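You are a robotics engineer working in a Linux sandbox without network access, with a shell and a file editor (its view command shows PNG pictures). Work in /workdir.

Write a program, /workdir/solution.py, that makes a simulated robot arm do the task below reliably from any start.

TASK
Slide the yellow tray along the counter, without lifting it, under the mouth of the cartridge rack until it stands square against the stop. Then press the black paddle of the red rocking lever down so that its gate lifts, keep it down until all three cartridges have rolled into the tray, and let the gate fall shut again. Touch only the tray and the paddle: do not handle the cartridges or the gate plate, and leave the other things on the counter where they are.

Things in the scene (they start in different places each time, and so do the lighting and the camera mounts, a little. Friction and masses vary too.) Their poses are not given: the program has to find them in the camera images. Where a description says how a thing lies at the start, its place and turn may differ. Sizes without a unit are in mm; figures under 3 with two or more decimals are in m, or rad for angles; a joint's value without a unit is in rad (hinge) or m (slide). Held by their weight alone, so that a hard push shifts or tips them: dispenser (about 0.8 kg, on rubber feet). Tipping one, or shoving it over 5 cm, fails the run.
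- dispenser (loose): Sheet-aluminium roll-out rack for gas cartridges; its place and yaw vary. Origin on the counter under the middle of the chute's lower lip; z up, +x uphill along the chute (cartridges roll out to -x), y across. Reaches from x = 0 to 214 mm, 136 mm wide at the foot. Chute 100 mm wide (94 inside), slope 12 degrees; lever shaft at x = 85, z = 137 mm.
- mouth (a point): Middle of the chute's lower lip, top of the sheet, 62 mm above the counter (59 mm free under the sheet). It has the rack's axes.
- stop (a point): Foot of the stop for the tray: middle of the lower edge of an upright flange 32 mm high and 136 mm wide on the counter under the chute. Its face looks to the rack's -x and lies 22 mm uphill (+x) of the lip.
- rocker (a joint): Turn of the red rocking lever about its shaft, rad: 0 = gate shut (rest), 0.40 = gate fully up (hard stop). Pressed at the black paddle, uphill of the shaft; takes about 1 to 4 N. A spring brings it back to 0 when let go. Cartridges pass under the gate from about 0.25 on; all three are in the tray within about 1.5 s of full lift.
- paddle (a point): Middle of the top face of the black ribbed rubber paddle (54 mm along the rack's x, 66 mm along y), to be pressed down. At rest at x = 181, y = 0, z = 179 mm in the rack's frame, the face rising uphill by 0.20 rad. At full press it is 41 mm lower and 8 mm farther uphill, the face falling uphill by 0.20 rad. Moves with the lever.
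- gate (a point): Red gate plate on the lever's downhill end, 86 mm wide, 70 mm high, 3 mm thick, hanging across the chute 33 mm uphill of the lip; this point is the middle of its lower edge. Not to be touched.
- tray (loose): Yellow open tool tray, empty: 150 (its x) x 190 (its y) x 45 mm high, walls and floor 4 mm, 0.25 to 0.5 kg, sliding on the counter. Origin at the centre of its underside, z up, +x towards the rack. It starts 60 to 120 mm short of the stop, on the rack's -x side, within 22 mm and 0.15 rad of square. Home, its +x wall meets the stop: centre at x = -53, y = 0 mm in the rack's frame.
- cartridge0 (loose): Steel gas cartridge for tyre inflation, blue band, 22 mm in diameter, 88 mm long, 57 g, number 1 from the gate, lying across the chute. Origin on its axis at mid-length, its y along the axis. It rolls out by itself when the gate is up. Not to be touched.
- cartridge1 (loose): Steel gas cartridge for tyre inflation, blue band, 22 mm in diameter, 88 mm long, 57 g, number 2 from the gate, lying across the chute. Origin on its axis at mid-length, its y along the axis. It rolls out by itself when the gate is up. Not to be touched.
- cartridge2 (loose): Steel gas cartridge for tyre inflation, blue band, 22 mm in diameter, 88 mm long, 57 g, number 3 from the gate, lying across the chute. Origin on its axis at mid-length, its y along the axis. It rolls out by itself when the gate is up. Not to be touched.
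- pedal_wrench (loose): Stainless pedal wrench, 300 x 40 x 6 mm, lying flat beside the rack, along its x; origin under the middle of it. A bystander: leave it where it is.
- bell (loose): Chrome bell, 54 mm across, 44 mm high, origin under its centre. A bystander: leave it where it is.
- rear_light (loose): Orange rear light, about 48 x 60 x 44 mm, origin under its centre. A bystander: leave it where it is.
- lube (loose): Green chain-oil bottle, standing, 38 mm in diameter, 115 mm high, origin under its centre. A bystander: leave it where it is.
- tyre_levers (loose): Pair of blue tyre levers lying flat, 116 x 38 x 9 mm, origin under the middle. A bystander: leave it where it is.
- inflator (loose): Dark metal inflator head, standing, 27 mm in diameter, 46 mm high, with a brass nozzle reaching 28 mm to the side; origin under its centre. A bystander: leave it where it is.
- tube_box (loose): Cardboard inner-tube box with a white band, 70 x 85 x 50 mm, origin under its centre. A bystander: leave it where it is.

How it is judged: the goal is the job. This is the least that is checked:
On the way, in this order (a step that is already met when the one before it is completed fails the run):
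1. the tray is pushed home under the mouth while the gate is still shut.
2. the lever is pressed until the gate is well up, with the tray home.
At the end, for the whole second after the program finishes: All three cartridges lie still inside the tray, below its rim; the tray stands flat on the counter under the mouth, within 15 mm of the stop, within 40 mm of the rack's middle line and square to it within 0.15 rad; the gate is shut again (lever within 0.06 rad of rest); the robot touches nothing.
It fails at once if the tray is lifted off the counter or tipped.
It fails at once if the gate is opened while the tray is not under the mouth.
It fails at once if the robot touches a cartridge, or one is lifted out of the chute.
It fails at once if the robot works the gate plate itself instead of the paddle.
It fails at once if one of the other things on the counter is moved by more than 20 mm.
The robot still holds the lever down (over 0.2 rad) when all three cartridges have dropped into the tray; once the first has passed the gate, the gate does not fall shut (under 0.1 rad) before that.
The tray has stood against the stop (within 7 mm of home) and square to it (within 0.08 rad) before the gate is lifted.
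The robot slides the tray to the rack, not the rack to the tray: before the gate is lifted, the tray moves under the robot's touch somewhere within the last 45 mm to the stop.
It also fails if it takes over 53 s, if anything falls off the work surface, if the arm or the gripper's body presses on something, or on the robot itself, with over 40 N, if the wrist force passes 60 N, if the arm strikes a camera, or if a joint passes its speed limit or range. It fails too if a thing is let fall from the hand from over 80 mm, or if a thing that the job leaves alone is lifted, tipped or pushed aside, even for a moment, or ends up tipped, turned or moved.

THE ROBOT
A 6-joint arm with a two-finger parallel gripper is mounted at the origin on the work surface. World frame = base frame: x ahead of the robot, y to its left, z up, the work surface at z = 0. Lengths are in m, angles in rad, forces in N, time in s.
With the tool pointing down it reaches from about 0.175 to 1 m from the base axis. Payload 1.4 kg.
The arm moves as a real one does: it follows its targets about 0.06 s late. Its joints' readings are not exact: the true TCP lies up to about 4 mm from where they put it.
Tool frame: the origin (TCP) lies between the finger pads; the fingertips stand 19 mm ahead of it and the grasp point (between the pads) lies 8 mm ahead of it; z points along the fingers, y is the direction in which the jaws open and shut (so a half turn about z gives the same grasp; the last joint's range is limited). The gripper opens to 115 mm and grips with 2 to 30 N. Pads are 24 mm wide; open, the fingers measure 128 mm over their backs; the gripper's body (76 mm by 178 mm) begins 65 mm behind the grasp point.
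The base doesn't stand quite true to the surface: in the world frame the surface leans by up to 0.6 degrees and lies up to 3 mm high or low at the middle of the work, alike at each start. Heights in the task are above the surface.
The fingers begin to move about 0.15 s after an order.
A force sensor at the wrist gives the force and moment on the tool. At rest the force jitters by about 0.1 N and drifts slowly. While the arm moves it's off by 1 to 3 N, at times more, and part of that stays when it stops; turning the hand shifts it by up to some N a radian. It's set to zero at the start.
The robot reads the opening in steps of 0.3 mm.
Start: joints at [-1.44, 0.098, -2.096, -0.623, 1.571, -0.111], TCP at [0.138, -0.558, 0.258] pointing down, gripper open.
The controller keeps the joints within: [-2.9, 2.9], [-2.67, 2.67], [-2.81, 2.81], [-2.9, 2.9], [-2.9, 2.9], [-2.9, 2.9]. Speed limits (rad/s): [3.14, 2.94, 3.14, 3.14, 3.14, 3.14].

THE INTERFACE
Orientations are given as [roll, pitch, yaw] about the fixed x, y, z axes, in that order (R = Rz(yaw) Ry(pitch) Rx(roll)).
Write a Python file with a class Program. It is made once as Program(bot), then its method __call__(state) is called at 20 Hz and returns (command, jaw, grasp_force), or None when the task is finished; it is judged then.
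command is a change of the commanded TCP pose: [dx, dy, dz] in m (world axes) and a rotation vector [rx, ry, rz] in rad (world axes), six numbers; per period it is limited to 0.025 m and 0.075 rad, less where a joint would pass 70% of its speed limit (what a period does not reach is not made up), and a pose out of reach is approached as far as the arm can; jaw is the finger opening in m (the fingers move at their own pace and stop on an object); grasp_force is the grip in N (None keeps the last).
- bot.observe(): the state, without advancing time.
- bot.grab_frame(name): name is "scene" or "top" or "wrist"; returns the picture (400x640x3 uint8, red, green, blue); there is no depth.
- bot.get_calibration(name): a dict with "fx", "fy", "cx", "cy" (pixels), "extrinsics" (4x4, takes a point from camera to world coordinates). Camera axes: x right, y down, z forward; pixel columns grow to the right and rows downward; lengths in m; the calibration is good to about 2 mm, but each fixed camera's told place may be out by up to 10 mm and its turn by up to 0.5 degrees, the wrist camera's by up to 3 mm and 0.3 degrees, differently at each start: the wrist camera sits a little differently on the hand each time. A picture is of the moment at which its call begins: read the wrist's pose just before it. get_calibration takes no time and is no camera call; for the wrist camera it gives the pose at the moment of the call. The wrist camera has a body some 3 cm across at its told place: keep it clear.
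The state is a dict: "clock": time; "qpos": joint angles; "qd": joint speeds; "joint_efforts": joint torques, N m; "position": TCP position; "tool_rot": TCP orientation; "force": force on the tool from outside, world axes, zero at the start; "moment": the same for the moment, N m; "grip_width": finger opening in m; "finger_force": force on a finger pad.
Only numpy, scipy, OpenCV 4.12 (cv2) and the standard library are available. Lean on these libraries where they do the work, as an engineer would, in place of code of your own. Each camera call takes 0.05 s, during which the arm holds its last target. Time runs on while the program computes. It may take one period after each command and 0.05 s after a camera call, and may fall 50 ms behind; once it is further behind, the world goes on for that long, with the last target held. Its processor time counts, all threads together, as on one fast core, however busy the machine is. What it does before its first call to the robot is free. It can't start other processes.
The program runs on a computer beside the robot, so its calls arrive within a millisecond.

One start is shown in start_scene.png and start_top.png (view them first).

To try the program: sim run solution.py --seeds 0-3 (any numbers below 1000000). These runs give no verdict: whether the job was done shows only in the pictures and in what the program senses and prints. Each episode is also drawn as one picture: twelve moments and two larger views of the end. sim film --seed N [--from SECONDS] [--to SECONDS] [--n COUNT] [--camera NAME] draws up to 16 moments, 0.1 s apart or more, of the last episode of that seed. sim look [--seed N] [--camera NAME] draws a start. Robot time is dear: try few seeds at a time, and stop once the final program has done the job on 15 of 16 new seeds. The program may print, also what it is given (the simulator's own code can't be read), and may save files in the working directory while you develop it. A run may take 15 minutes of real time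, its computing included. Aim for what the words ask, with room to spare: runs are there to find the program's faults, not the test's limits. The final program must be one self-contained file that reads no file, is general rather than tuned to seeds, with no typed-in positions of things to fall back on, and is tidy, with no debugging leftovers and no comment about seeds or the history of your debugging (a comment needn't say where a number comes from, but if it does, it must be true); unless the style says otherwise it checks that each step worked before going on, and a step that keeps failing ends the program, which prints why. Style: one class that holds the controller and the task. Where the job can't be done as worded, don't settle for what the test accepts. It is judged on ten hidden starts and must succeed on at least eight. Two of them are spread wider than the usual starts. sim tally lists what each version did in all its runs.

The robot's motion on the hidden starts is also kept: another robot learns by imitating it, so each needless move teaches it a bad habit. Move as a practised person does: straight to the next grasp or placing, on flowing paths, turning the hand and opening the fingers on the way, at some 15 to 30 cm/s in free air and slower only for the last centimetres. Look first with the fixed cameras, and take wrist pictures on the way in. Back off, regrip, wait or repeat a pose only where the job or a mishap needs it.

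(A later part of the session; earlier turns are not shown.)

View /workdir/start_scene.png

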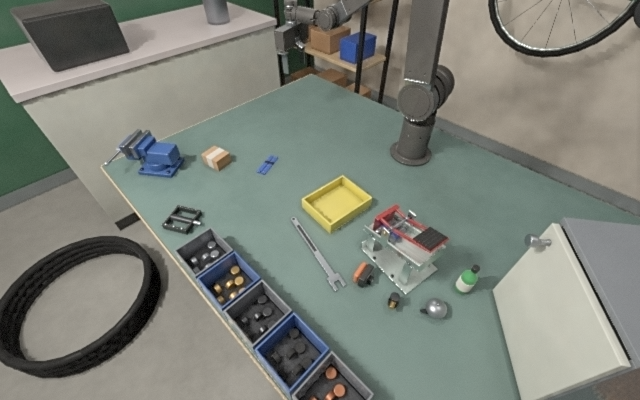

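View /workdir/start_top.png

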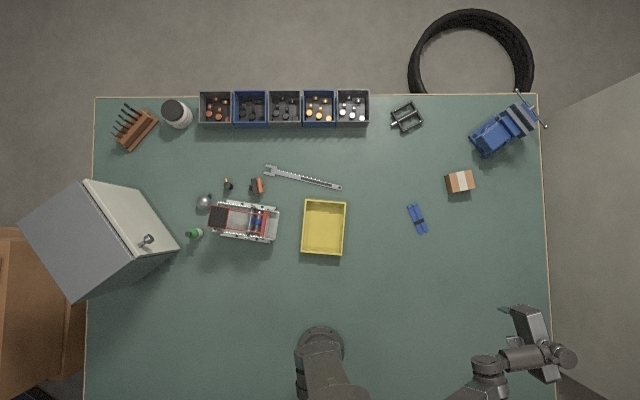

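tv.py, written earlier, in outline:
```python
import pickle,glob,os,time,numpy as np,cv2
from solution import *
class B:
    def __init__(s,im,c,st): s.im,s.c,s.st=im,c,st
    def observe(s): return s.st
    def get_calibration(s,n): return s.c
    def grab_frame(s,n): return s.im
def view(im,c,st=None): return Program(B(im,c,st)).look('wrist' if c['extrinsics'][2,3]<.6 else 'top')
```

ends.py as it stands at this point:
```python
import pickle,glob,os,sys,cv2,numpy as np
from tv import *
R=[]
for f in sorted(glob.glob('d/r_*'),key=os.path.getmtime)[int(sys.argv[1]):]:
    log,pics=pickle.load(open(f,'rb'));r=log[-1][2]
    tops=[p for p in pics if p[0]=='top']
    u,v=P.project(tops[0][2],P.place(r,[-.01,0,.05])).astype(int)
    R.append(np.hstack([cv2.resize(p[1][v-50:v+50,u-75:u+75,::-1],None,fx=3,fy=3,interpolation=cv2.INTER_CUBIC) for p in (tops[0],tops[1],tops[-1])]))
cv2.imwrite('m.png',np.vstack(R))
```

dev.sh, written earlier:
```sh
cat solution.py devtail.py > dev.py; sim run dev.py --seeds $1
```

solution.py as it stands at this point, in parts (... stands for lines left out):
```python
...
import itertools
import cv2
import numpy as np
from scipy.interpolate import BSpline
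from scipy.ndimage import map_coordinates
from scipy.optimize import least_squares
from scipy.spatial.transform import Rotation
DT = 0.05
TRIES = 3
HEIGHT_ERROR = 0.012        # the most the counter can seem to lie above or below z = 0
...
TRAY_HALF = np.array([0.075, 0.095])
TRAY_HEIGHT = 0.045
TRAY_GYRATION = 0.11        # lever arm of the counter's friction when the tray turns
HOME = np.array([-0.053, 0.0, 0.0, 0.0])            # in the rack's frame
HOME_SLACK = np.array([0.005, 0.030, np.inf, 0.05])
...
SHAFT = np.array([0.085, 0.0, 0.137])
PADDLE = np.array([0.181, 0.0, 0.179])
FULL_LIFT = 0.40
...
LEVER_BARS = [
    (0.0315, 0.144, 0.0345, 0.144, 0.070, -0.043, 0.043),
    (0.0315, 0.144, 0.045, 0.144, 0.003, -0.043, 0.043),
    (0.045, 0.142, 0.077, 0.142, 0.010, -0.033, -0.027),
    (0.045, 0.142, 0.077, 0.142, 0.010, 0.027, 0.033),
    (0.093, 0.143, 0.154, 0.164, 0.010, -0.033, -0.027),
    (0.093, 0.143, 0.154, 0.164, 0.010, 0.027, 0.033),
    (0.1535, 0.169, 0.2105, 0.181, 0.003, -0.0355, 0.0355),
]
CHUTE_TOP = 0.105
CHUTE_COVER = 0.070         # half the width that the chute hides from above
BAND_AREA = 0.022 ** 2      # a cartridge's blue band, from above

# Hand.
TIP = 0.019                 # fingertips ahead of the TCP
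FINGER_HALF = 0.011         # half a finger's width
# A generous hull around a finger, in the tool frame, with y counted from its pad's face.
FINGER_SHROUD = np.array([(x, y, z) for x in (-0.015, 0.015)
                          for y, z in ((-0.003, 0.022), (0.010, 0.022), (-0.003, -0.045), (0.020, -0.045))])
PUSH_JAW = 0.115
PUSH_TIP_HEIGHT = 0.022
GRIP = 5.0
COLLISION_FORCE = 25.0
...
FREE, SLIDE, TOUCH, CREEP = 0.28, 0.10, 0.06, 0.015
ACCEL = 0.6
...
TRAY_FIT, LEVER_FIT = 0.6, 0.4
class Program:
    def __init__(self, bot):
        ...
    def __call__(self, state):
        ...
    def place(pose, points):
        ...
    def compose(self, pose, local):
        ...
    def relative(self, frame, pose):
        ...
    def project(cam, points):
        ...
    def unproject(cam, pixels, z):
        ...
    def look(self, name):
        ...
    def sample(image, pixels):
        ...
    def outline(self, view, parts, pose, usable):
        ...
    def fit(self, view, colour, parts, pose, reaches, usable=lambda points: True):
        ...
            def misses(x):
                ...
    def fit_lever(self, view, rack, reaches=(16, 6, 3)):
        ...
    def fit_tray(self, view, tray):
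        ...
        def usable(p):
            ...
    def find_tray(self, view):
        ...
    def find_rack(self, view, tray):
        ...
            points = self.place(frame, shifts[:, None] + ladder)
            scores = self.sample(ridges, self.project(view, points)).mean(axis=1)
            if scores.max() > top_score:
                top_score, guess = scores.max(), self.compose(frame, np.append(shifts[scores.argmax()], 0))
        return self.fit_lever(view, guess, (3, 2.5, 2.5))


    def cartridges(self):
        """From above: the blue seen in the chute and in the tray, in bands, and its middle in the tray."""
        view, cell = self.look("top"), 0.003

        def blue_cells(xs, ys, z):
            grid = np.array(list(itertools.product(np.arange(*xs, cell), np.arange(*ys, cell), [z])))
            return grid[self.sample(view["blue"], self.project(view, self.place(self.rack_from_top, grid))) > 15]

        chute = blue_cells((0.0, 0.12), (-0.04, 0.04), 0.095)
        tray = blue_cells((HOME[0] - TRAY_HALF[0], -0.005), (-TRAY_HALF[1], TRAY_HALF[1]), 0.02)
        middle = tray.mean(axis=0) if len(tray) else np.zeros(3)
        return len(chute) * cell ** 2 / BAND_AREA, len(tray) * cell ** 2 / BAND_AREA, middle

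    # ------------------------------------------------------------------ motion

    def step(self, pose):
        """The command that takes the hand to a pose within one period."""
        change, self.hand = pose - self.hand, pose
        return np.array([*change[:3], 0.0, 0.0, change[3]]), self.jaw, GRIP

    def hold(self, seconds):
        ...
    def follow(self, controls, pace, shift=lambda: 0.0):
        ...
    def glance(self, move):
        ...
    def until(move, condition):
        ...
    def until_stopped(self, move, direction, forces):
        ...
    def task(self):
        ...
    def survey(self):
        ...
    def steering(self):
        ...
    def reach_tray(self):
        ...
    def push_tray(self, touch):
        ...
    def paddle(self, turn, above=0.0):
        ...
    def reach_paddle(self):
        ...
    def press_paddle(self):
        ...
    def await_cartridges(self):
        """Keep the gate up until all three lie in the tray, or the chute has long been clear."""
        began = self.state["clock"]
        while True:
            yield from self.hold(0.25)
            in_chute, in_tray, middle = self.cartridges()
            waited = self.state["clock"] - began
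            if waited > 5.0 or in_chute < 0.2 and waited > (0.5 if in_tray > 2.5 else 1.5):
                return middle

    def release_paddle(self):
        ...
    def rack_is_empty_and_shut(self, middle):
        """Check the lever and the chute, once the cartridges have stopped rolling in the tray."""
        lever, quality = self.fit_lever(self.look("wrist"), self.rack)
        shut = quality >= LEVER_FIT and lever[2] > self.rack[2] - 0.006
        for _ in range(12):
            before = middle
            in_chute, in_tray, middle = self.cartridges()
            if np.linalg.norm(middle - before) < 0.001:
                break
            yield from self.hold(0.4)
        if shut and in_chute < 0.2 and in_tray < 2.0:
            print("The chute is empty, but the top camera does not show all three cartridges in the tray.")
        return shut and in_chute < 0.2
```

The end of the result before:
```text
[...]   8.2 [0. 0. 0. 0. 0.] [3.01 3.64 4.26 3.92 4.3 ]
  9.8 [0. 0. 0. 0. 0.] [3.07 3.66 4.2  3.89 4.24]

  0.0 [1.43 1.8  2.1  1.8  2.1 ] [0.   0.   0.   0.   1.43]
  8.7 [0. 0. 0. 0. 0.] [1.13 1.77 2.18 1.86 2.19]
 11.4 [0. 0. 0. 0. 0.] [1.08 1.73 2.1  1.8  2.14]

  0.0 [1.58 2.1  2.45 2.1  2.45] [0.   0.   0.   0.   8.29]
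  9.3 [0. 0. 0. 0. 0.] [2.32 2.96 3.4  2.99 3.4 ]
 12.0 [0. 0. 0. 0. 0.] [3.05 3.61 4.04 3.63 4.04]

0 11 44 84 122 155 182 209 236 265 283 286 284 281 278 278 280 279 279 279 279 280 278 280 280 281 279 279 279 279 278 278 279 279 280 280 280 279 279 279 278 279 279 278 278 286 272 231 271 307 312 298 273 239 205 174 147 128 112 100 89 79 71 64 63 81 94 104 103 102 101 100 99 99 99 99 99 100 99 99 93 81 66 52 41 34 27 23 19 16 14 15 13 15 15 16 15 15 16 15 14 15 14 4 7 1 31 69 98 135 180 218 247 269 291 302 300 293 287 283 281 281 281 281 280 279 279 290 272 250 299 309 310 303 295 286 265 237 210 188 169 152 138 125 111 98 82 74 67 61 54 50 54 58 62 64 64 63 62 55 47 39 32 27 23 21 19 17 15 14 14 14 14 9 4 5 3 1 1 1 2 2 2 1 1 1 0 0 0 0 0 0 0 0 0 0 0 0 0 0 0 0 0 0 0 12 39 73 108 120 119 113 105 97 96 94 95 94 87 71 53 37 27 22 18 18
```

```bash
cd /workdir; cat > v4.py <<'E'
import pickle,glob,os,sys,cv2,numpy as np,itertools
from tv import *
np.set_printoptions(precision=2)
for f in sorted(glob.glob('d/r_*'),key=os.path.getmtime)[int(sys.argv[1]):]:
    log,pics=pickle.load(open(f,'rb'));tops=[p for p in pics if p[0]=='top']
    v=view(*tops[0][1:3]);tr,q=P.find_tray(v);rk,q2=P.find_rack(v,tr)
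    for n,im,c,t in (tops[1],tops[-1]):
        v=view(im,c)
        G=np.array(list(itertools.product(np.arange(-.12,-.015,.003),np.arange(-.075,.075,.003),[.02])));px=P.project(c,P.place(rk,G))
        o=[]
        for k in ('yellow','yellow_tint'):
            y=P.sample(v[k],px);o+=[(y<a*np.percentile(y,80)).sum()*9/(22*88) for a in (.4,.5,.6)]
        print('%5.1f'%t,np.array(o))
E
python3 v4.py -5
```

```text
  8.1 [2.39 2.72 3.05 1.96 2.18 2.42]
 11.5 [2.28 2.56 2.83 1.96 2.16 2.35]
  8.4 [2.33 2.55 2.81 2.02 2.18 2.37]
 10.0 [2.27 2.51 2.76 2.   2.18 2.36]
  8.2 [2.38 2.66 2.91 1.97 2.17 2.35]
  9.8 [2.41 2.65 2.92 1.99 2.17 2.35]
  8.7 [2.42 2.97 3.45 1.78 2.11 2.48]
 11.4 [2.43 2.96 3.45 1.79 2.12 2.51]
  9.3 [2.35 2.63 2.88 1.91 2.11 2.28]
 12.0 [2.34 2.58 2.83 2.05 2.22 2.37]
```

```bash
cd /workdir; python3 - <<'E'
s=open('solution.py').read()
def rep(a,b):
    global s
    assert s.count(a)==1,a
    s=s.replace(a,b)
a=s.index('    def cartridges');b=s.index('    # ------------------------------------------------------------------ motion')
s=s[:a]+'''    def cartridges(self):
        """From above: whether the chute is clear, how many cartridges lie in the tray, and their middle."""
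        view, cell = self.look("top"), 0.003

        def scan(colour, xs, ys, z):
            grid = np.array(list(itertools.product(np.arange(*xs, cell), np.arange(*ys, cell), [z])))
            return grid, self.sample(view[colour], self.project(view, self.place(self.rack_from_top, grid)))

        _, blue = scan("blue", (0.0, 0.12), (-0.04, 0.04), 0.095)
        floor, tint = scan("yellow_tint", (-0.12, -0.015), (-0.075, 0.075), 0.02)
        covered = floor[tint < 0.5 * np.percentile(tint, 80)]
        middle = covered.mean(axis=0) if len(covered) else np.zeros(3)
        return np.sum(blue > 8) * cell ** 2 < 0.2 * BAND_AREA, round(len(covered) * cell ** 2 / CARTRIDGE_AREA), middle

'''+s[b:]
rep('''BAND_AREA = 0.022 ** 2      # a cartridge's blue band, from above
''','''
# What a cartridge, and its blue band, cover when seen from above, m^2.
CARTRIDGE_AREA = 0.0014
BAND_AREA = 0.022 ** 2
''')
rep('''            in_chute, in_tray, middle = self.cartridges()
            waited''','''            clear, count, middle = self.cartridges()
            waited''')
rep("if waited > 5.0 or in_chute < 0.2 and waited > (0.5 if in_tray > 2.5 else 1.5):","if waited > 5.0 or (clear and waited > (0.5 if count == 3 else 1.5)):")
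rep("            in_chute, in_tray, middle = self.cartridges()\n","            clear, count, middle = self.cartridges()\n")
rep("if shut and in_chute < 0.2 and in_tray < 2.0:","if shut and clear and count < 3:")
rep("return shut and in_chute < 0.2","return shut and clear")
open('solution.py','w').write(s)
E
sh dev.sh 100-107 | grep -v drawn; python3 ends.py -8
```

View /workdir/m.png

```text
seed 100: ran (14.69 s, 0.34 s of it while the program computed)
  peaks (forces smoothed over 0.04 s; joint_speed as a share of its limit): {'wrist_N': 3.62, 'joint_speed': 0.45}
  printed:
    0.00 lever [-0.0016 -0.0018 -0.     -0.0116] q 0.83 z -0.0000
    survey [ 0.4492  0.0068 -0.      1.282 ] [-0.1128 -0.0023  0.      0.0116]
    2.19 tray [0.0079 0.0154 0.0061 0.0009] q 0.89 z 0.0061
    4.09 met True [-0.1406 -0.0007  0.022   0.    ] F 4.3 med 1.0
    5.44 lever [0.0013 0.0071 0.0075 0.0154] q 0.78 z 0.0075
    5.49 tray [-0.0004  0.0035  0.0088 -0.0015] q 0.91 z 0.0088
    HOME False [-0.0056  0.0015  0.0013 -0.0169]
    6.99 tray [-0.0006 -0.0028 -0.0047 -0.0009] q 1.00 z 0.0041
    7.94 met True [-0.1443 -0.0125  0.0233 -0.0141] F 4.3 med 0.9
    9.29 lever [0.0006 0.0035 0.0089 0.005 ] q 0.80 z 0.0076
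    9.34 tray [0.0006 0.0035 0.0089 0.0048] q 0.91 z 0.0089
    HOME False [-0.0051  0.0015  0.0013 -0.0143]
    10.84 tray [-0.0006 -0.003  -0.0049 -0.002 ] q 0.96 z 0.0040
    11.79 met True [-0.1441 -0.0095  0.0233 -0.0124] F 2.7 med 0.8
    13.14 lever [ 0.0002  0.0037  0.009  -0.0036] q 0.71 z 0.0076
    13.19 tray [0.0007 0.0033 0.0088 0.0021] q 0.91 z 0.0089
    HOME False [-0.0052  0.0006  0.0012 -0.0067]
    Stopped: the tray does not stand square against the stop
seed 101: ran (11.87 s, 0.33 s of it while the program computed)
  peaks (forces smoothed over 0.04 s; joint_speed as a share of its limit): {'wrist_N': 6.54, 'joint_speed': 0.31}
  printed:
    0.00 lever [-0.0022 -0.0015 -0.      0.0002] q 0.90 z -0.0000
    survey [ 0.4542  0.0614 -0.      1.6186] [-0.1486 -0.0072  0.     -0.0402]
    2.38 tray [0.0013 0.0019 0.0077 0.009 ] q 1.00 z 0.0077
    4.97 met True [-0.1363 -0.012   0.022  -0.0001] F 3.9 med 0.8
    6.33 lever [0.0019 0.0042 0.0058 0.008 ] q 0.85 z 0.0058
    6.38 tray [0.0015 0.0016 0.0081 0.0046] q 1.00 z 0.0081
    HOME True [ 0.      0.0009  0.0023 -0.0035]
    8.68 met True [ 0.1896 -0.      0.1381  0.    ] F 4.5 med 1.6
    8.97 cart 1.00 3.00 [-0.08   -0.0011  0.02  ]
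    9.28 cart 1.00 3.00 [-0.0796 -0.001   0.02  ]
    10.47 lever [ 0.001  -0.0009  0.0027 -0.0043] q 0.72 z 0.0086
    10.47 cart 1.00 3.00 [-0.0798 -0.0012  0.02  ]
seed 102: ran (12.35 s, 0.55 s of it while the program computed)
  peaks (forces smoothed over 0.04 s; joint_speed as a share of its limit): {'wrist_N': 7.79, 'joint_speed': 0.25}
  printed:
    0.00 lever [-0.0001 -0.0008 -0.     -0.0119] q 0.84 z -0.0000
    survey [ 0.5679  0.1329 -0.      1.7757] [-0.124  -0.0167  0.      0.0919]
    3.35 tray [-0.0084 -0.009   0.0039  0.0042] q 0.91 z 0.0039
    5.75 met True [-0.1353 -0.0023  0.022  -0.    ] F 3.9 med 0.7
    7.05 lever [ 0.0015  0.0032  0.0021 -0.0042] q 0.75 z 0.0021
    7.10 tray [ 0.0022 -0.0011  0.0049  0.0004] q 1.00 z 0.0049
    HOME True [-0.0006 -0.      0.0028  0.0046]
    9.20 met True [ 0.1895  0.      0.1418 -0.    ] F 5.8 med 1.4
    9.50 cart 1.00 3.00 [-0.0859 -0.0004  0.02  ]
    9.80 cart 1.00 3.00 [-0.0866 -0.0007  0.02  ]
    10.95 lever [ 0.0008 -0.0009  0.0028 -0.0043] q 0.67 z 0.0049
    10.95 cart 1.00 3.00 [-0.0867 -0.0008  0.02  ]
seed 103: ran (12.08 s, 0.33 s of it while the program computed)
  peaks (forces smoothed over 0.04 s; joint_speed as a share of its limit): {'wrist_N': 8.92, 'joint_speed': 0.25}
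  printed:
    0.00 lever [ 0.0018  0.0004 -0.      0.007 ] q 0.90 z -0.0000
    survey [ 0.5092  0.0303 -0.      1.7986] [-0.1551 -0.0171  0.      0.033 ]
    2.73 tray [-0.0003 -0.0163  0.0055  0.0043] q 1.00 z 0.0055
    5.33 met True [-0.1365 -0.0096  0.022   0.    ] F 3.1 med 0.9
    6.68 lever [-0.0007  0.0051  0.0034 -0.0066] q 0.76 z 0.0034
    6.73 tray [ 0.0008  0.0017  0.0062 -0.0027] q 1.00 z 0.0062
    HOME True [-0.0012 -0.0011  0.0028  0.0039]
    8.93 met True [0.1896 0.     0.1396 0.    ] F 6.5 med 1.4
    9.23 cart 1.00 3.00 [-0.0872  0.0011  0.02  ]
    9.53 cart 1.00 3.00 [-0.0869  0.0011  0.02  ]
    10.68 lever [ 0.0006 -0.0012  0.0032 -0.0044] q 0.68 z 0.0066
    10.68 cart 1.00 3.00 [-0.087   0.0012  0.02  ]
seed 104: ran (11.95 s, 0.05 s of it while the program computed)
  peaks (forces smoothed over 0.04 s; joint_speed as a share of its limit): {'wrist_N': 7.69, 'joint_speed': 0.33}
  printed:
    0.00 lever [-0.0021 -0.0008 -0.     -0.0186] q 0.92 z -0.0000
    survey [ 0.5254  0.1597 -0.      1.3476] [-0.1486 -0.0097  0.      0.0186]
    2.40 tray [ 0.0108 -0.0033  0.0069  0.004 ] q 1.00 z 0.0069
    5.00 met True [-0.1357 -0.0058  0.022   0.    ] F 3.2 med 1.0
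    6.35 lever [0.0017 0.0047 0.0059 0.0021] q 0.84 z 0.0059
    6.40 tray [0.0016 0.0013 0.0077 0.0012] q 1.00 z 0.0077
    HOME True [-0.     -0.0005  0.0018 -0.0009]
    8.75 met True [0.1897 0.     0.1373 0.    ] F 6.3 med 1.7
    9.05 cart 1.00 3.00 [-0.0891  0.0008  0.02  ]
    9.35 cart 1.00 3.00 [-0.089   0.0008  0.02  ]
    10.55 lever [-0.0001 -0.0012  0.0024 -0.0041] q 0.71 z 0.0083
    10.55 cart 1.00 3.00 [-0.089   0.0009  0.02  ]
seed 105: ran (13.37 s, 0.07 s of it while the program computed)
  peaks (forces smoothed over 0.04 s; joint_speed as a share of its limit): {'wrist_N': 7.92, 'joint_speed': 0.3}
  printed:
    0.00 lever [ 0.0004 -0.0008 -0.     -0.0065] q 0.88 z -0.0000
    survey [ 0.5368  0.1855 -0.      1.5674] [-0.1442 -0.0006  0.      0.0865]
    2.62 tray [-0.0128 -0.0165  0.0075  0.0185] q 1.00 z 0.0075
    5.27 met True [-0.1342  0.0124  0.022   0.    ] F 4.7 med 1.3
    6.57 lever [0.0017 0.0067 0.0055 0.0041] q 0.60 z 0.0055
    6.62 tray [-0.0002  0.0002  0.0085  0.0044] q 1.00 z 0.0085
    HOME True [-0.0017  0.0022  0.0031  0.0004]
    8.97 met True [ 0.1896 -0.      0.138   0.    ] F 6.2 med 1.3
    9.27 cart 1.00 2.00 [-0.046  -0.0185  0.02  ]
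    9.57 cart 1.00 2.00 [-0.0435 -0.0199  0.02  ]
    9.87 cart 1.00 2.00 [-0.0436 -0.0198  0.02  ]
    10.17 cart 1.00 2.00 [-0.0436 -0.0199  0.02  ]
    10.47 cart 1.00 2.00 [-0.0436 -0.0198  0.02  ]
    10.77 cart 1.00 2.00 [-0.0435 -0.0199  0.02  ]
    11.97 lever [ 0.0012 -0.0033  0.0021 -0.0056] q 0.75 z 0.0075
    11.97 cart 1.00 2.00 [-0.0436 -0.02    0.02  ]
    The chute is empty, but the top camera does not show all three cartridges in the tray.
seed 106: ran (10.89 s, 0.24 s of it while the program computed)
  peaks (forces smoothed over 0.04 s; joint_speed as a share of its limit): {'wrist_N': 8.63, 'joint_speed': 0.28}
  printed:
    0.00 lever [-0.0019 -0.0025 -0.     -0.0075] q 0.93 z -0.0000
    survey [ 0.5399 -0.006  -0.      1.5514] [-0.1274 -0.0028  0.      0.0475]
    2.39 tray [0.0008 0.0264 0.0068 0.0146] q 0.88 z 0.0068
    3.89 met True [-0.1545  0.005   0.022   0.0041] F 4.8 med 0.6
    5.29 lever [ 0.003  -0.015   0.0057  0.002 ] q 0.72 z 0.0057
    5.34 tray [ 0.0018  0.0009  0.0076 -0.0042] q 1.00 z 0.0076
    HOME True [ 0.0003  0.0012  0.0019 -0.0021]
    7.69 met True [0.1897 0.     0.1375 0.    ] F 6.7 med 1.7
    7.99 cart 1.00 3.00 [-0.0852 -0.0058  0.02  ]
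    8.29 cart 1.00 3.00 [-0.0852 -0.0059  0.02  ]
    9.49 lever [ 0.0001 -0.0005  0.0018 -0.0032] q 0.66 z 0.0076
    9.49 cart 1.00 3.00 [-0.0857 -0.0061  0.02  ]
seed 107: ran (12.0 s, 0.2 s of it while the program computed)
  peaks (forces smoothed over 0.04 s; joint_speed as a share of its limit): {'wrist_N': 5.23, 'joint_speed': 0.31}
  printed:
    0.00 lever [-0.     -0.0015 -0.      0.0089] q 0.90 z -0.0000
    survey [ 0.4698  0.1218 -0.      1.7249] [-0.1536 -0.0039  0.      0.1111]
    2.55 tray [0.0011 0.0081 0.0057 0.0112] q 0.99 z 0.0057
    5.35 met True [-0.1334  0.0116  0.022   0.    ] F 3.5 med 0.7
    6.65 lever [-0.0004  0.0063  0.0037 -0.0091] q 0.76 z 0.0037
    6.70 tray [ 0.0019 -0.0004  0.0062  0.0011] q 1.00 z 0.0062
    HOME True [-0.0014 -0.0017  0.0025  0.0102]
    8.85 met True [0.1895 0.     0.141  0.    ] F 3.0 med 1.3
    9.15 cart 1.00 3.00 [-0.0853 -0.0041  0.02  ]
    9.45 cart 1.00 3.00 [-0.0865 -0.0048  0.02  ]
    10.60 lever [ 0.0012 -0.0006  0.0027 -0.0029] q 0.66 z 0.0064
    10.60 cart 1.00 3.00 [-0.0866 -0.0048  0.02  ]
8 run
Traceback (most recent call last):
  File "/workdir/ends.py", line 8, in <module>
    R.append(np.hstack([cv2.resize(p[1][v-50:v+50,u-75:u+75,::-1],None,fx=3,fy=3,interpolation=cv2.INTER_CUBIC) for p in (tops[0],tops[1],tops[-1])]))
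                                                                                                                                  ~~~~^^^
IndexError: list index out of range
```

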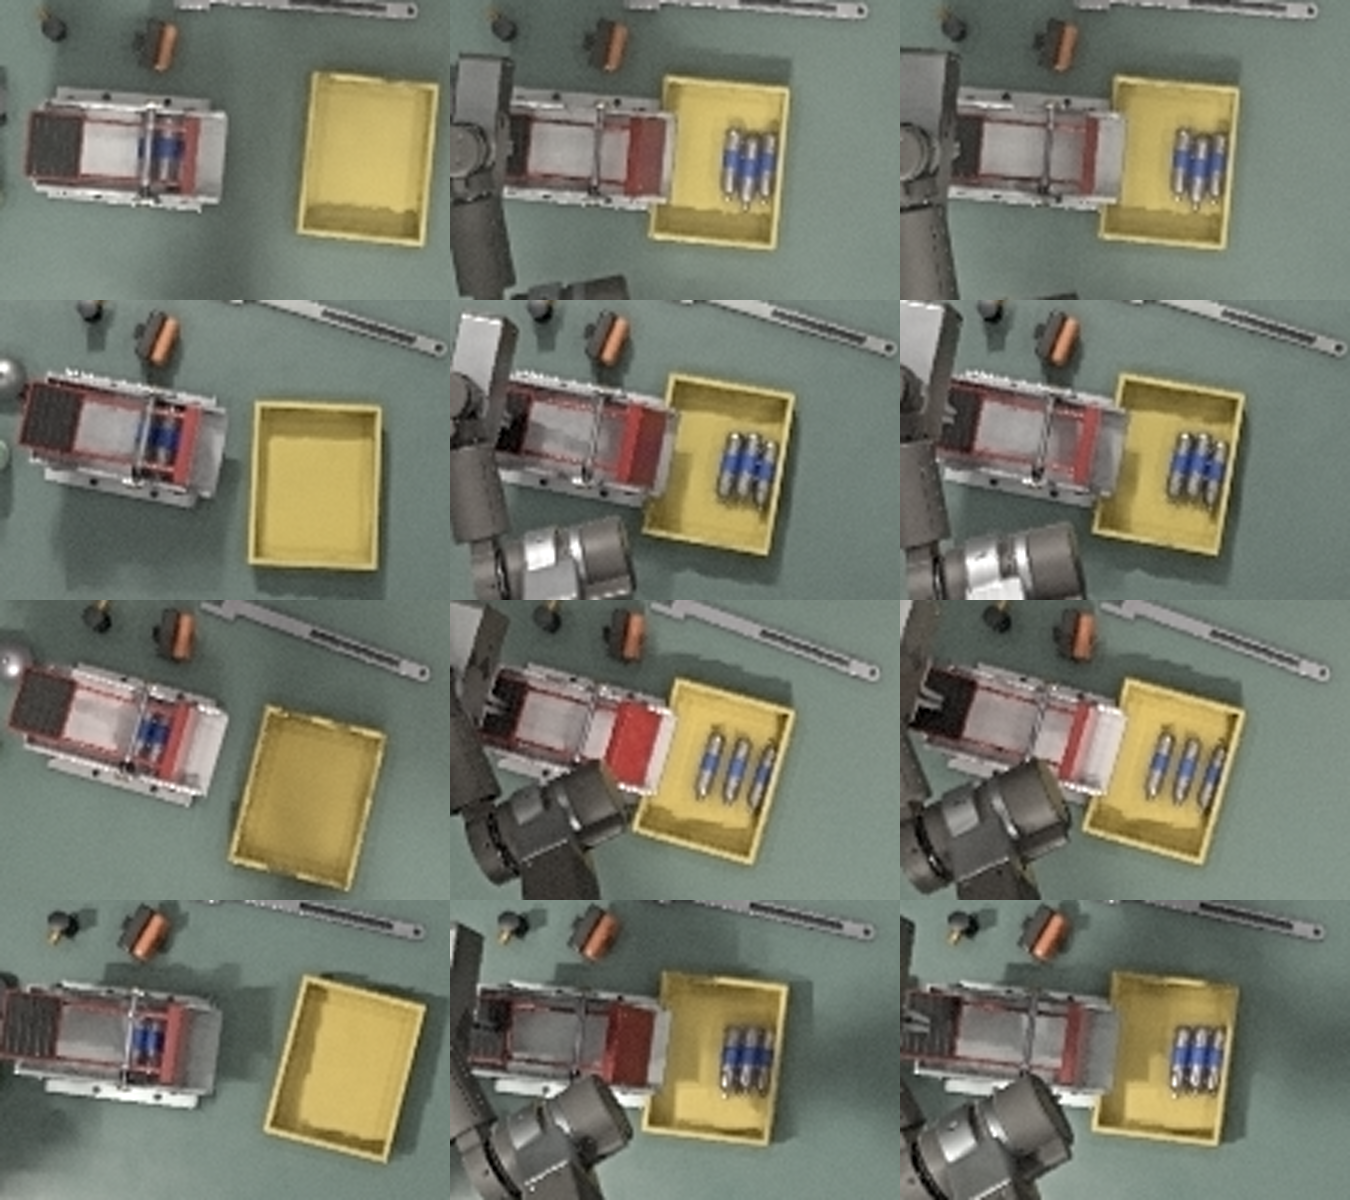

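```bash
cd /workdir; export OMP_NUM_THREADS=1; sed -i 's/(tops\[0\],tops\[1\],tops\[-1\])/(tops[0],tops[min(1,len(tops)-1)],tops[-1])/' ends.py; python3 ends.py -8; cp m.png m2.png; cat > v5.py <<'E'
import pickle,glob,os,sys,cv2,numpy as np
from tv import *
R=[]
for f in sorted(glob.glob('d/r_*'),key=os.path.getmtime)[-8:]:
    log,pics=pickle.load(open(f,'rb'))
    v=view(*pics[0][1:3]);tr,q=P.find_tray(v);rk,q2=P.find_rack(v,tr);tr[3]%=np.pi
    T=np.array([l[0]['clock'] for l in log]);print(f,rk[:2],[(round(t,2),round(d,2)) for t,d in zip(T,np.diff(T)) if d>.051 and abs(d-.1)>.001])
    if not any(np.allclose(rk[:2],x,atol=1e-3) for x in ([.4492,.0068],[.5399,-.006])): continue
    for k in (1,2):
        n,im,c,t=pics[k];st,h,r=min(log,key=lambda l:abs(l[0]['clock']-t));v=view(im,c,st)
        a,q=P.fit_tray(v,tr if k==1 else P.compose(r,HOME));it=[(P.tray_parts,a,lambda p:True)]
        if k==2: it.append((P.lever_parts,P.fit_lever(v,r)[0],lambda p:p[:,2]>.105))
        F=np.dstack([v['yellow_tint']*2+40,v['yellow']*2+40,v['red']*2]).clip(0,255).astype('u1')
        R.append(np.hstack([draw(im,v,it,2)[:,300:1100],cv2.resize(F,None,fx=2,fy=2)[:,300:1100]])[(400 if k==1 else 0):])
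        if k==1: print(v['yellow_tint'][240:310:2,340].round(),v['yellow'][240:310:2,340].round())
cv2.imwrite('m.png',np.vstack(R))
E
python3 v5.py
```

View /workdir/m.png

View /workdir/m2.png

```text
d/r_10289644.pkl [0.4542 0.0614] [(np.float64(0.0), np.float64(0.38))]
d/r_10240327.pkl [0.5679 0.1329] [(np.float64(0.0), np.float64(0.65))]
d/r_10282432.pkl [0.4492 0.0068] [(np.float64(0.0), np.float64(0.44))]
[10. 10.  9.  9. 10. 10. 10. 12. 12. 19. 23. 25. 29. 31. 32. 37. 40. 51.
 58. 65. 66. 69. 71. 70. 70. 72. 71. 72. 73. 71. 61. 64. 66. 67. 68.] [ 8.  8.  7.  7.  8.  8.  8.  9.  9. 11. 12. 13. 14. 15. 15. 17. 19. 24.
 32. 38. 41. 43. 46. 47. 47. 48. 49. 49. 51. 60. 72. 78. 79. 78. 79.]
d/r_9929735.pkl [0.5092 0.0303] [(np.float64(0.0), np.float64(0.43))]
d/r_10229460.pkl [0.5254 0.1597] [(np.float64(0.0), np.float64(0.15))]
d/r_9979993.pkl [0.5368 0.1855] [(np.float64(0.0), np.float64(0.17))]
d/r_9889090.pkl [ 0.5399 -0.006 ] [(np.float64(0.0), np.float64(0.34))]
[24. 25. 27. 27. 28. 29. 28. 29. 30. 37. 40. 44. 46. 50. 52. 53. 53. 52.
 53. 55. 65. 46. 40. 37. 36. 35. 34. 33. 32. 31. 30. 30. 29. 28. 28.] [15. 16. 17. 17. 17. 18. 17. 18. 18. 22. 25. 28. 30. 32. 34. 36. 37. 37.
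 38. 40. 45. 52. 51. 49. 47. 45. 44. 44. 43. 42. 41. 41. 40. 39. 38.]
d/r_10190044.pkl [0.4698 0.1218] [(np.float64(0.0), np.float64(0.3))]
```

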